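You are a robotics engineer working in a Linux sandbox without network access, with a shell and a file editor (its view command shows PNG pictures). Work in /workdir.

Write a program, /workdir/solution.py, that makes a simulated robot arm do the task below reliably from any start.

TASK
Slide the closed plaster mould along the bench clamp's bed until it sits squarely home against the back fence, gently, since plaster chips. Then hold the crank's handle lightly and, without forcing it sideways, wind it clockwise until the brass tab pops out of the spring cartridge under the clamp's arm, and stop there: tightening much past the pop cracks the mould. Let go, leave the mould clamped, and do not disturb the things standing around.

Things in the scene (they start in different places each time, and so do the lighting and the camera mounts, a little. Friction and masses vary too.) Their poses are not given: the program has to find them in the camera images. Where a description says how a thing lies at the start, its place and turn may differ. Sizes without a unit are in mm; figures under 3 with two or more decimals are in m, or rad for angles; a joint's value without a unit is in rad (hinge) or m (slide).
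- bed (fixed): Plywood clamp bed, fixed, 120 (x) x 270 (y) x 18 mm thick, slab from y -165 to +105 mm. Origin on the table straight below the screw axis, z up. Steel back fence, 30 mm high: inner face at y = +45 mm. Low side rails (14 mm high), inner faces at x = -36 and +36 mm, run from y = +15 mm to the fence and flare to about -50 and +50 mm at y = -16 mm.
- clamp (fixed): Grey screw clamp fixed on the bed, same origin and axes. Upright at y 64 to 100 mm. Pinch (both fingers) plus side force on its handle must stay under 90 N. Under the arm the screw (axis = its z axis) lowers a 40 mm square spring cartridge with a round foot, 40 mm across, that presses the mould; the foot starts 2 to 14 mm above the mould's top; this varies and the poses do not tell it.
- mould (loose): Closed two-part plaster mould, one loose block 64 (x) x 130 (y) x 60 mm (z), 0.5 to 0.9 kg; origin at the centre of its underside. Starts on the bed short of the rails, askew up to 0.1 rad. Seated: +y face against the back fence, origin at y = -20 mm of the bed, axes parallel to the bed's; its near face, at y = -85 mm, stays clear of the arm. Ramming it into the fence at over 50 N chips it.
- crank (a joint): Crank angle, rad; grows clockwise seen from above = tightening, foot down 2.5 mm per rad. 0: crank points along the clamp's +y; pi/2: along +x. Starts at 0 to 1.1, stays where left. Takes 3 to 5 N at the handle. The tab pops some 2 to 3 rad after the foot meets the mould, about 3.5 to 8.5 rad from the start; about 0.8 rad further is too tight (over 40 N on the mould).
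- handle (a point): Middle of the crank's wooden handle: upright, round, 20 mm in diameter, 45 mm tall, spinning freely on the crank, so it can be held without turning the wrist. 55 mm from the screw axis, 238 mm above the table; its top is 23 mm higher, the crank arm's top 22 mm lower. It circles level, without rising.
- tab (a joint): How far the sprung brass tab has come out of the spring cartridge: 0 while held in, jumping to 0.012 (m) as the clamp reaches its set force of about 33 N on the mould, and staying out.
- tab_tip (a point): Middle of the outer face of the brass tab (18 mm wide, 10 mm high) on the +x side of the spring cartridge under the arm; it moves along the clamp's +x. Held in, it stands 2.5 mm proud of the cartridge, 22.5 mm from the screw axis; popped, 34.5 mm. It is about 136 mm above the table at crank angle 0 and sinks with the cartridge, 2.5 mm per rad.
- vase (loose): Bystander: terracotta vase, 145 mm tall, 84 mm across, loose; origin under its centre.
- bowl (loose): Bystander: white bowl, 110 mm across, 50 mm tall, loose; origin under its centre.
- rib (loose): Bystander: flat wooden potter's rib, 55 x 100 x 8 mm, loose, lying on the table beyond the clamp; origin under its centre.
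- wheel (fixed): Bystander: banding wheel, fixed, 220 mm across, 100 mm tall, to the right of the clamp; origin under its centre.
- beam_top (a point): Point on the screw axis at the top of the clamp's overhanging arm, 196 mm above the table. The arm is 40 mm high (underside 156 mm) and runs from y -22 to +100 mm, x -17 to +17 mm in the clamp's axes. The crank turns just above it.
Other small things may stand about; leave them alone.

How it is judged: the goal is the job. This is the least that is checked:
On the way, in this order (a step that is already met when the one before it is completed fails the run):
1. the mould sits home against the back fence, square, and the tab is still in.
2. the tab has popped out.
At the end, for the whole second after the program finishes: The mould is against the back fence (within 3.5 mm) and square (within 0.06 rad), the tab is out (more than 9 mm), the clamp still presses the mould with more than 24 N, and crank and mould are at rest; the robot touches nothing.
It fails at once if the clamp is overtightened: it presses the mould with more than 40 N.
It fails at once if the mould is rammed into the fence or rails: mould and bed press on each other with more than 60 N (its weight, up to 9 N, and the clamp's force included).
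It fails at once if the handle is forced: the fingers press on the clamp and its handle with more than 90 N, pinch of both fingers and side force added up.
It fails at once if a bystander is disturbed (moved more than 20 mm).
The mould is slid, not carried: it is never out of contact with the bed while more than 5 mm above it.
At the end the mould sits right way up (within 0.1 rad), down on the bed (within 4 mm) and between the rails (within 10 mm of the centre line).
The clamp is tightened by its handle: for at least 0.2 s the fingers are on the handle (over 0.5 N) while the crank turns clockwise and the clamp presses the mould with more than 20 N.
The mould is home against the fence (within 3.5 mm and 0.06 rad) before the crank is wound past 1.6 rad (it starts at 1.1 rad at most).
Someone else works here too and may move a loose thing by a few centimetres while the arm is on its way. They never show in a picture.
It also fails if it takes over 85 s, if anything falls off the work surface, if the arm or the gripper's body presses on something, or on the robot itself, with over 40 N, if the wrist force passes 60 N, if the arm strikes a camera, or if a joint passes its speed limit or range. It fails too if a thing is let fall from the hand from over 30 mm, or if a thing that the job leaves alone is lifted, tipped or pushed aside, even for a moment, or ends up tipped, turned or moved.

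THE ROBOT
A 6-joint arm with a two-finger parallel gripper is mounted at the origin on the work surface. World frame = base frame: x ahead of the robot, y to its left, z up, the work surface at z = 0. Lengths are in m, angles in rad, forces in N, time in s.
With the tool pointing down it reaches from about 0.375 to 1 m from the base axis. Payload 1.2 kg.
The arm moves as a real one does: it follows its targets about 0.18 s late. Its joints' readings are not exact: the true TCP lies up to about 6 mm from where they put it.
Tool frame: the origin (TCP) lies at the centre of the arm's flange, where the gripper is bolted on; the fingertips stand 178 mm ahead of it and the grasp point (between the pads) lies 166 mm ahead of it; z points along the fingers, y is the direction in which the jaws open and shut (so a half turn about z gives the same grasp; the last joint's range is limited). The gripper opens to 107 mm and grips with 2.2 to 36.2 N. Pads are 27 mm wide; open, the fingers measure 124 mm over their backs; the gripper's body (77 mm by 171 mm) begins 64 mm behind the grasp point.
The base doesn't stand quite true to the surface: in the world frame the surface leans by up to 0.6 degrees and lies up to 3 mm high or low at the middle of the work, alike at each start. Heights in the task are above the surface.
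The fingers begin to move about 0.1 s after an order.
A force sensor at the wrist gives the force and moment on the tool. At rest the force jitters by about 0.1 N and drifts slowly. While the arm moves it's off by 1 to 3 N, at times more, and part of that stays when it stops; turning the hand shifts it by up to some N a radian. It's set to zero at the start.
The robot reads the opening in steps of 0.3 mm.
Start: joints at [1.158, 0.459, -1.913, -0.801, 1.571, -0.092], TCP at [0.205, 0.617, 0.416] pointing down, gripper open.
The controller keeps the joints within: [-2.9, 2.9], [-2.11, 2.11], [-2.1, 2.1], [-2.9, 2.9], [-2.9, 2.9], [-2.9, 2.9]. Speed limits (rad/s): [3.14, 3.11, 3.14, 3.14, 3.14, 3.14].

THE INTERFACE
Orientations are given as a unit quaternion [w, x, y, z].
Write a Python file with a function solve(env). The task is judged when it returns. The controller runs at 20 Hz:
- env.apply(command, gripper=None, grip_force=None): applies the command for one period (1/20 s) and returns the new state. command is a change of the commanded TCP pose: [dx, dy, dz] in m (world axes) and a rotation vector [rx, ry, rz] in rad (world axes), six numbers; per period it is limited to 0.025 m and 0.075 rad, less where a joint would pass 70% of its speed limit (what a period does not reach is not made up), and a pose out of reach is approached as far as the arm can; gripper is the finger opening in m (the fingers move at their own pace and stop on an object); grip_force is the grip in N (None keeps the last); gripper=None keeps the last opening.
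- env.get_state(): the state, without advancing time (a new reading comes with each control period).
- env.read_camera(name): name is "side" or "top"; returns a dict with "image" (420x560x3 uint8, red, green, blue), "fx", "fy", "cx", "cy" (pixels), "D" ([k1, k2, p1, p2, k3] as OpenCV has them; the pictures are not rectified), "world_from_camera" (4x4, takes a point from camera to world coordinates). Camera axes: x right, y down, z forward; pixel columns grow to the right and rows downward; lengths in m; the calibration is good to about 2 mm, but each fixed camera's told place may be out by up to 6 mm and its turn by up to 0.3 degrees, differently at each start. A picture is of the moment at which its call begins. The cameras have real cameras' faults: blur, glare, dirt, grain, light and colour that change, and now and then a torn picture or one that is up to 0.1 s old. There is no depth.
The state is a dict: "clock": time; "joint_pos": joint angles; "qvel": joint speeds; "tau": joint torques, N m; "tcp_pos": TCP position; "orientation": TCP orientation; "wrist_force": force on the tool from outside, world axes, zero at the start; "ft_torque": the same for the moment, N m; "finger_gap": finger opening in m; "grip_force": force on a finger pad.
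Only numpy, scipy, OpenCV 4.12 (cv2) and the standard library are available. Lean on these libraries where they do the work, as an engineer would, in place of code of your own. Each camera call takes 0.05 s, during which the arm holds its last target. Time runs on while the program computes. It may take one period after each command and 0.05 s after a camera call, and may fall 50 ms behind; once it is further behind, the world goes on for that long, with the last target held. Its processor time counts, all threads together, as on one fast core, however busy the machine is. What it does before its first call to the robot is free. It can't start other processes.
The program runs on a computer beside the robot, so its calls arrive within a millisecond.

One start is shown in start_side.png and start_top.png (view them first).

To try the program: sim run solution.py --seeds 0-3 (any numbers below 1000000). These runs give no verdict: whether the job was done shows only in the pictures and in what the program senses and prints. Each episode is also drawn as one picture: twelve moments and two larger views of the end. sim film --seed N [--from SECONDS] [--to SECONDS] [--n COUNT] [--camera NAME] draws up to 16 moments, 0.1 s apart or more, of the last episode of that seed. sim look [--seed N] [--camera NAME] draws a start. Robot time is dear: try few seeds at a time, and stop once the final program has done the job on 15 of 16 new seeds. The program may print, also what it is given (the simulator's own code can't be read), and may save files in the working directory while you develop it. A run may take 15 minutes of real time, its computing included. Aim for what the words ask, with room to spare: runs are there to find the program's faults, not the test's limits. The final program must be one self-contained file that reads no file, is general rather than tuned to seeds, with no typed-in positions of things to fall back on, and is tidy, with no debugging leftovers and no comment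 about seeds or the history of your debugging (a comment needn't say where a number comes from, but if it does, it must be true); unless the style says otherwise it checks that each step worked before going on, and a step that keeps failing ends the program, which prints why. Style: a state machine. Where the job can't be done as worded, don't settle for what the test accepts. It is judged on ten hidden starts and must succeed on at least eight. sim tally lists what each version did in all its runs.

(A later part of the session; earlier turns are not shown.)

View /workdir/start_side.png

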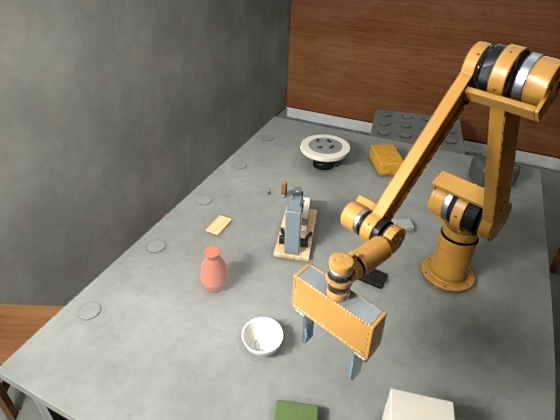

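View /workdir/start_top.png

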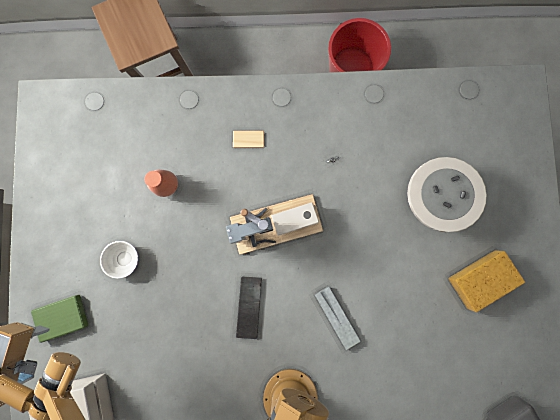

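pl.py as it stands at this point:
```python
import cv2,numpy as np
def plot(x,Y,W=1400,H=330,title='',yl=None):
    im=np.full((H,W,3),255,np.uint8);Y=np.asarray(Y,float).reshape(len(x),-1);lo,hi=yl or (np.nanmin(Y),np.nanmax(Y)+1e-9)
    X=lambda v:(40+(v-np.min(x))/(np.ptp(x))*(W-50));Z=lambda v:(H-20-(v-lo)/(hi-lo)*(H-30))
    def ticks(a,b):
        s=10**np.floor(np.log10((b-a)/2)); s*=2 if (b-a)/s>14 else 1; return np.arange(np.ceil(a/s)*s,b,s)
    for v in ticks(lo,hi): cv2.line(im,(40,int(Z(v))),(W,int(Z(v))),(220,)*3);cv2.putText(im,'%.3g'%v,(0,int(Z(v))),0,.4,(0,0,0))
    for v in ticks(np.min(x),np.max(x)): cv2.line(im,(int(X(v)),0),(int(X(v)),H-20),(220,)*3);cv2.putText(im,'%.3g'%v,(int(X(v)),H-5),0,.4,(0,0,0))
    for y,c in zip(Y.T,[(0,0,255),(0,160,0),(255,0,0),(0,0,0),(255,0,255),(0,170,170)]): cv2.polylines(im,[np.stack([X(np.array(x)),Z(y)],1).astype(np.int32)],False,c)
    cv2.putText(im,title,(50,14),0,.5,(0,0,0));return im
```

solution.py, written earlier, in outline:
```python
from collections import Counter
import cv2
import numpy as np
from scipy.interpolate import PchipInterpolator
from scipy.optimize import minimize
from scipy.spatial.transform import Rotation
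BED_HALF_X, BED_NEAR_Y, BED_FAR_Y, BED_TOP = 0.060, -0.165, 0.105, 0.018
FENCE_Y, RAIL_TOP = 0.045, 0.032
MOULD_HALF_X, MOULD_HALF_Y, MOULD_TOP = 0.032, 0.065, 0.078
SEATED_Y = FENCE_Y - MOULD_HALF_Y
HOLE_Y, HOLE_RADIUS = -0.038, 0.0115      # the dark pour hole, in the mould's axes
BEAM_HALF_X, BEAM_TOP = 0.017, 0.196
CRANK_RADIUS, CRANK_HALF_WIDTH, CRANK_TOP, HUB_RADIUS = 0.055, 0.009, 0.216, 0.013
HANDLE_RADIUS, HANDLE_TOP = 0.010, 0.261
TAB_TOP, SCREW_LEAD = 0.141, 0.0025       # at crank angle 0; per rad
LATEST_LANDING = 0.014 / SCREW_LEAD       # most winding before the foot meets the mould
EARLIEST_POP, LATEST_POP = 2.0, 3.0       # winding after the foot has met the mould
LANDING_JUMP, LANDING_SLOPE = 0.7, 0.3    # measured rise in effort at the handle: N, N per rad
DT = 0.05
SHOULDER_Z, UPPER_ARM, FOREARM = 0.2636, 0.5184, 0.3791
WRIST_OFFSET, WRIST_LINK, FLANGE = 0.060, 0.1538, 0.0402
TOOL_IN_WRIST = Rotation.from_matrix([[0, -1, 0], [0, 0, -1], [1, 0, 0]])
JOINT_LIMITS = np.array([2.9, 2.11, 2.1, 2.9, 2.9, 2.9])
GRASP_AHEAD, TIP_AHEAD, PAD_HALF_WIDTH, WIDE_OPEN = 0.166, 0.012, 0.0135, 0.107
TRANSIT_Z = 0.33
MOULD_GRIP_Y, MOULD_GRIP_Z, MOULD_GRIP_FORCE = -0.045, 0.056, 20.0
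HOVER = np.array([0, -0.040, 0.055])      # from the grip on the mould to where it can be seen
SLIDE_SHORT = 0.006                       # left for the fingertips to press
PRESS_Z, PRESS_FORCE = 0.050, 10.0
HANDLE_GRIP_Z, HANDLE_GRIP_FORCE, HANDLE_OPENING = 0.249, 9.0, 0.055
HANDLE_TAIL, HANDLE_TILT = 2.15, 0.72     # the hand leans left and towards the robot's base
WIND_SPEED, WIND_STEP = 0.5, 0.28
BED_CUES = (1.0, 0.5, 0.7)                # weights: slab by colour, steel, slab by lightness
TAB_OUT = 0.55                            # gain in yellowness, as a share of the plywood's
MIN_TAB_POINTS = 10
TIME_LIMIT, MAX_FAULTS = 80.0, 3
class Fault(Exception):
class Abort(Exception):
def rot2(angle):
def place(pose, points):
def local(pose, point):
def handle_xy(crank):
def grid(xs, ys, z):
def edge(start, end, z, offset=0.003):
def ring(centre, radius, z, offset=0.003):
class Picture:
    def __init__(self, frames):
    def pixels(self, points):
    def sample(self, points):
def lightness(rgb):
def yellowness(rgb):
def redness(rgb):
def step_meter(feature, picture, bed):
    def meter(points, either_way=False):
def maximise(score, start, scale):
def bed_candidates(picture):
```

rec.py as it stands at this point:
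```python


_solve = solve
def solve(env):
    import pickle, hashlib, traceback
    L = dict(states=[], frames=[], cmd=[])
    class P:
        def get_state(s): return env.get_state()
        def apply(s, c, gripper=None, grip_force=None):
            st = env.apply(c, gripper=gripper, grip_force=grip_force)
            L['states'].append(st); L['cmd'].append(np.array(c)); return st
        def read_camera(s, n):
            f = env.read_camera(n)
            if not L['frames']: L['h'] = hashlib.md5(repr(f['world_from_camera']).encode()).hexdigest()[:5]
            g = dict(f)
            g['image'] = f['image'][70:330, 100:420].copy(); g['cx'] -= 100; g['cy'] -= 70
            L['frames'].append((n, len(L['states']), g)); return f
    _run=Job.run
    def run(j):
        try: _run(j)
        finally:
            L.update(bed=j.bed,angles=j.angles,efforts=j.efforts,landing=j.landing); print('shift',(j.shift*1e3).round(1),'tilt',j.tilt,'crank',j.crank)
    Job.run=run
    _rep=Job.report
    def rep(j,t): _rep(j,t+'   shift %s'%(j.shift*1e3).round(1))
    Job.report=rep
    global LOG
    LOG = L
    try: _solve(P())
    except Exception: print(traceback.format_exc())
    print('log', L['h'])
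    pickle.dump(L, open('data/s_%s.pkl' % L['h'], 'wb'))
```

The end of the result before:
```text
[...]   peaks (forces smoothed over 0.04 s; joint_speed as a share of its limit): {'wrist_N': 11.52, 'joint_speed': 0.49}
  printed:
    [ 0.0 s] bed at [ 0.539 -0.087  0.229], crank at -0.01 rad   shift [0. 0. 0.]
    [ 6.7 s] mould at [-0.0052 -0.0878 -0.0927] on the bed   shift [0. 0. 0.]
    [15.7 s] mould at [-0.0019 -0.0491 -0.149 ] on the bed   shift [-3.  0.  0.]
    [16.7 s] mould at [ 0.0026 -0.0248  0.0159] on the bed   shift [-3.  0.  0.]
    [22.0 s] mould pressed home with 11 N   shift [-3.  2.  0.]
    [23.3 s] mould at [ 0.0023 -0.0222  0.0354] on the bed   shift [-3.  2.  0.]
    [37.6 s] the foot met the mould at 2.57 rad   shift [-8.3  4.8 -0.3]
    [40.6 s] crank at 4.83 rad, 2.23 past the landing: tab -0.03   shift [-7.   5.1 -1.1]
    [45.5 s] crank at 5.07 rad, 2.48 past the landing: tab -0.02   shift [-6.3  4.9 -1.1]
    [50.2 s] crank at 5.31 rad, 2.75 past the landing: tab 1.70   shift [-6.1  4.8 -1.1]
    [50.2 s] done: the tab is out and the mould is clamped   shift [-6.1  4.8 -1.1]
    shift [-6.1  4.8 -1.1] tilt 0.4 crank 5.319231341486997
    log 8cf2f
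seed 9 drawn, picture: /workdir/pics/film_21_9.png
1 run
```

```bash
cd /workdir; cat > lk.py <<'E'
import pickle,sys,itertools
from solution import *
from pl import plot
R=[];PL=[]
for h in sys.argv[1:]:
    L=pickle.load(open('data/s_%s.pkl'%h,'rb'));bed=L['bed'];T=[];S=L['states']
    for k,g in itertools.groupby(L['frames'],key=lambda f:f[1]):
        P=Picture([f[2] for f in g])
        im=np.ascontiguousarray(P.sample(place(bed,grid(np.arange(.08,-.08,-.0007),np.arange(.08,-.16,-.0007),.078)))[:,:,::-1].astype(np.uint8))
        cv2.putText(im,'%s %.1f'%(h,S[max(k-1,0)]['clock']),(2,14),0,.5,(0,0,255));T.append(im)
    T=T[:10]+[T[0]*0]*(10-len(T));R+=[np.hstack(T[:5]),np.hstack(T[5:])]
    F=np.array([s['wrist_force'] for s in S]);t=np.array([s['clock'] for s in S])
    PL.append(np.hstack([plot(t,np.c_[F[:,:2]@rot2(bed[2]),F[:,2]],title=h,W=1200,H=260),plot(L['angles'],L['efforts'],W=600,H=260) if L['angles'] else np.zeros((260,600,3),np.uint8)]))
cv2.imwrite('v.png',np.vstack(R));cv2.imwrite('v2.png',np.vstack(PL))
E
python3 lk.py 05a31 8cf2f
```

View /workdir/v.png

View /workdir/v2.png

View /workdir/pics/film_20_1.png

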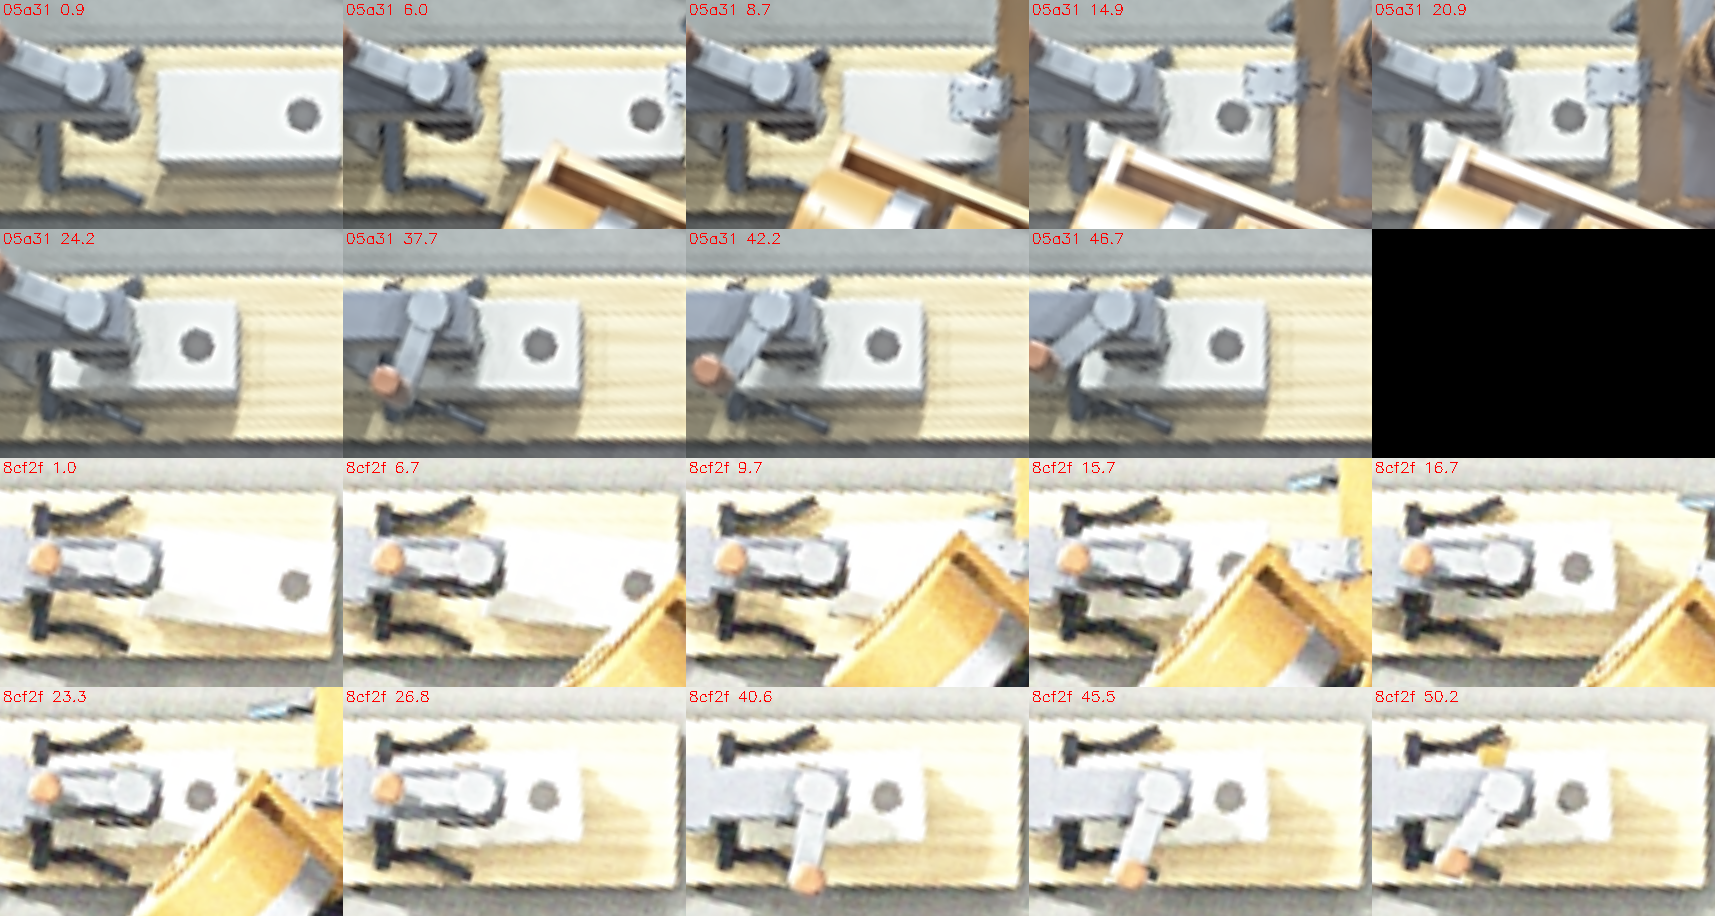

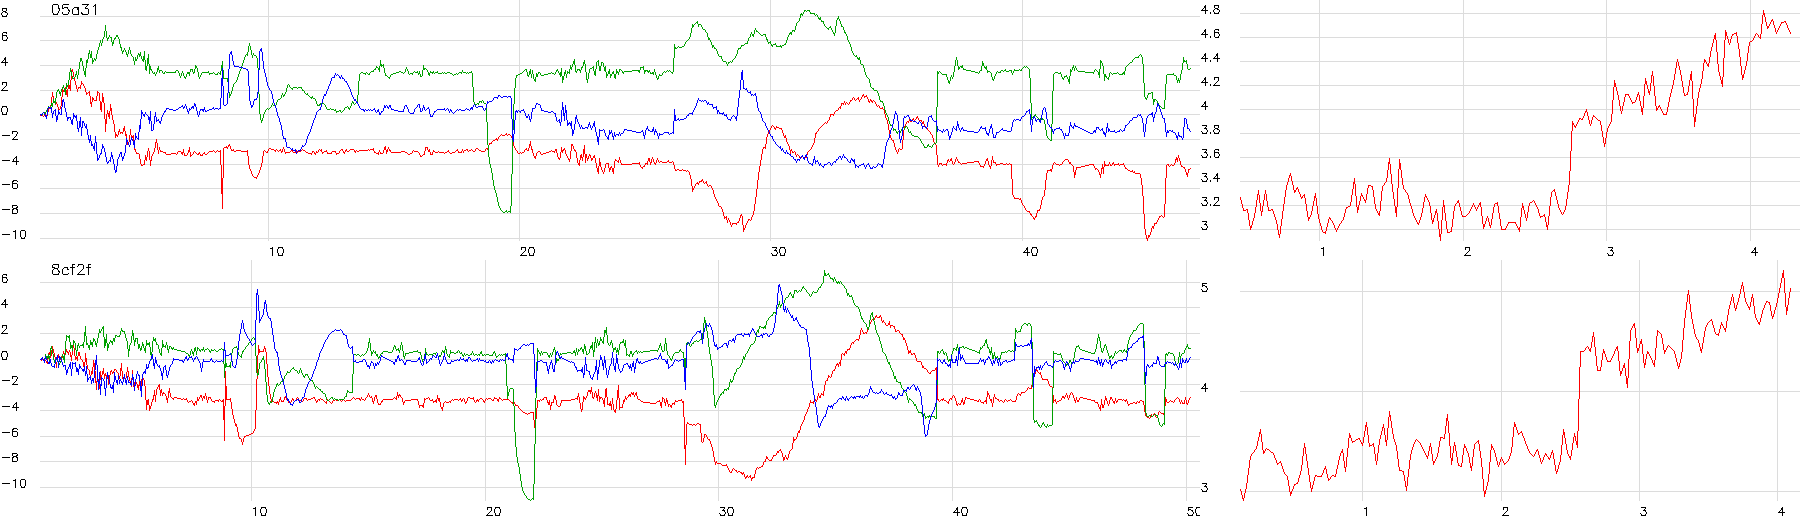

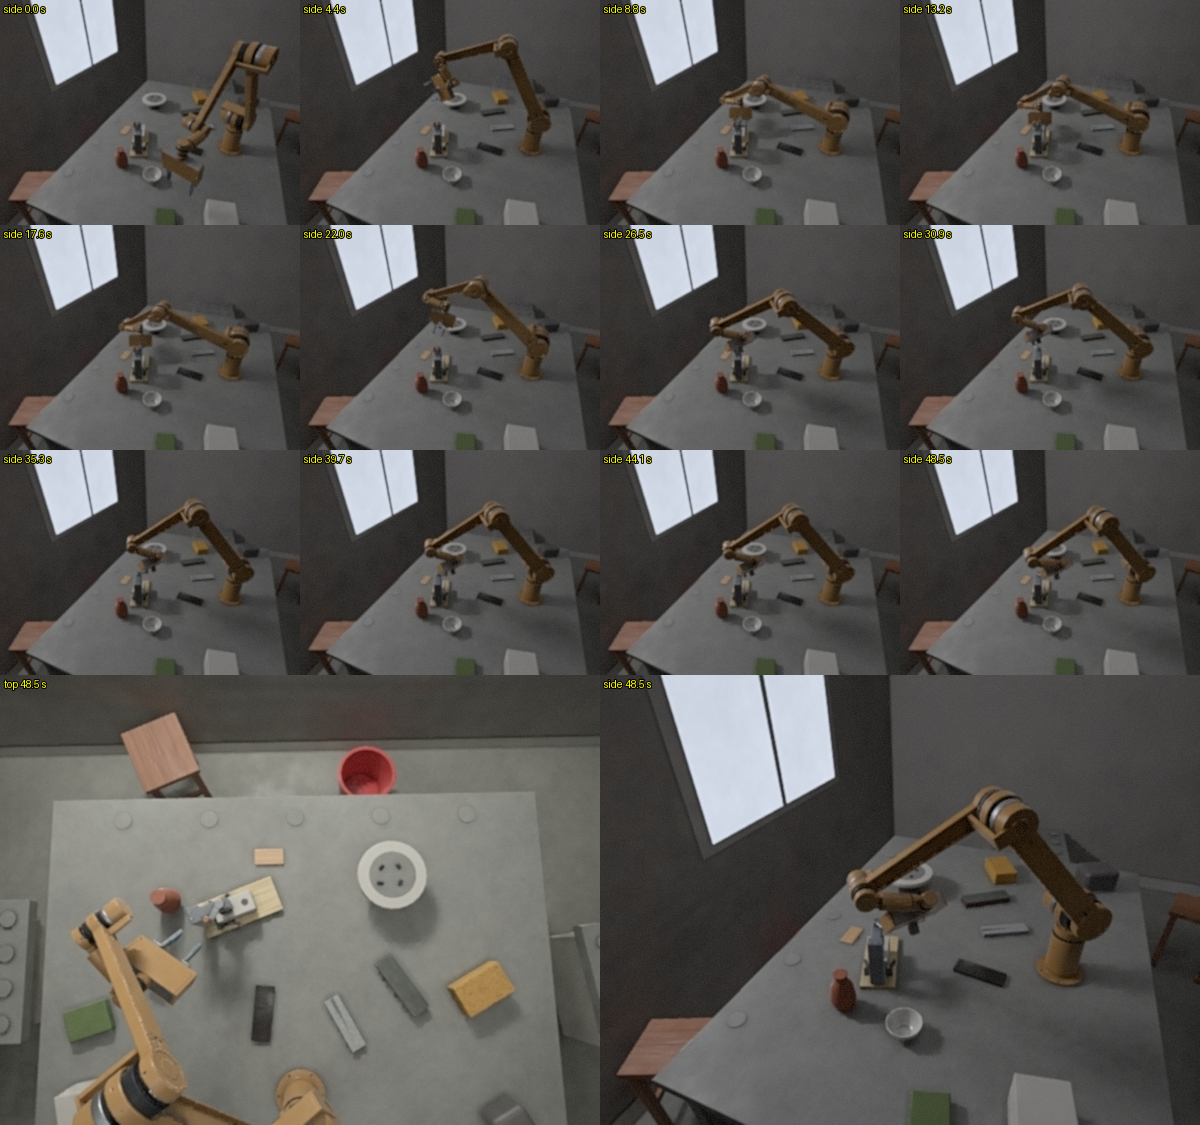

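```bash
cd /workdir; cat > el.py <<'E'
import pickle,sys,itertools
from solution import *
T=[]
for h in ('05a31','8cf2f'):
    L=pickle.load(open('data/s_%s.pkl'%h,'rb'));S=L['states']
    for n,(k,g) in enumerate(itertools.groupby(L['frames'],key=lambda f:f[1])):
        if n not in (1,2,3): continue
        P=Picture([f[2] for f in g]);q=S[k-1]['joint_pos'];im=cv2.resize(P.image[:,:,::-1].astype(np.uint8),None,fx=2,fy=2)
        R=Rotation.from_euler('z',q[0]);e=np.array([UPPER_ARM*np.sin(q[1]),0,SHOULDER_Z+UPPER_ARM*np.cos(q[1])])
        for y in (-.05,0,.05,.1,.15):
            a=np.linspace(0,6.3,30);u,v=P.pixels(R.apply(e+np.c_[.05*np.cos(a),y+0*a,.05*np.sin(a)]));cv2.polylines(im,[np.c_[u*2,v*2].astype(np.int32)],False,(255,0,0) if y else (0,0,255))
        T.append(im)
cv2.imwrite('v.png',np.vstack([np.hstack(T[:3]),np.hstack(T[3:])]))
E
python3 el.py
```

View /workdir/v.png

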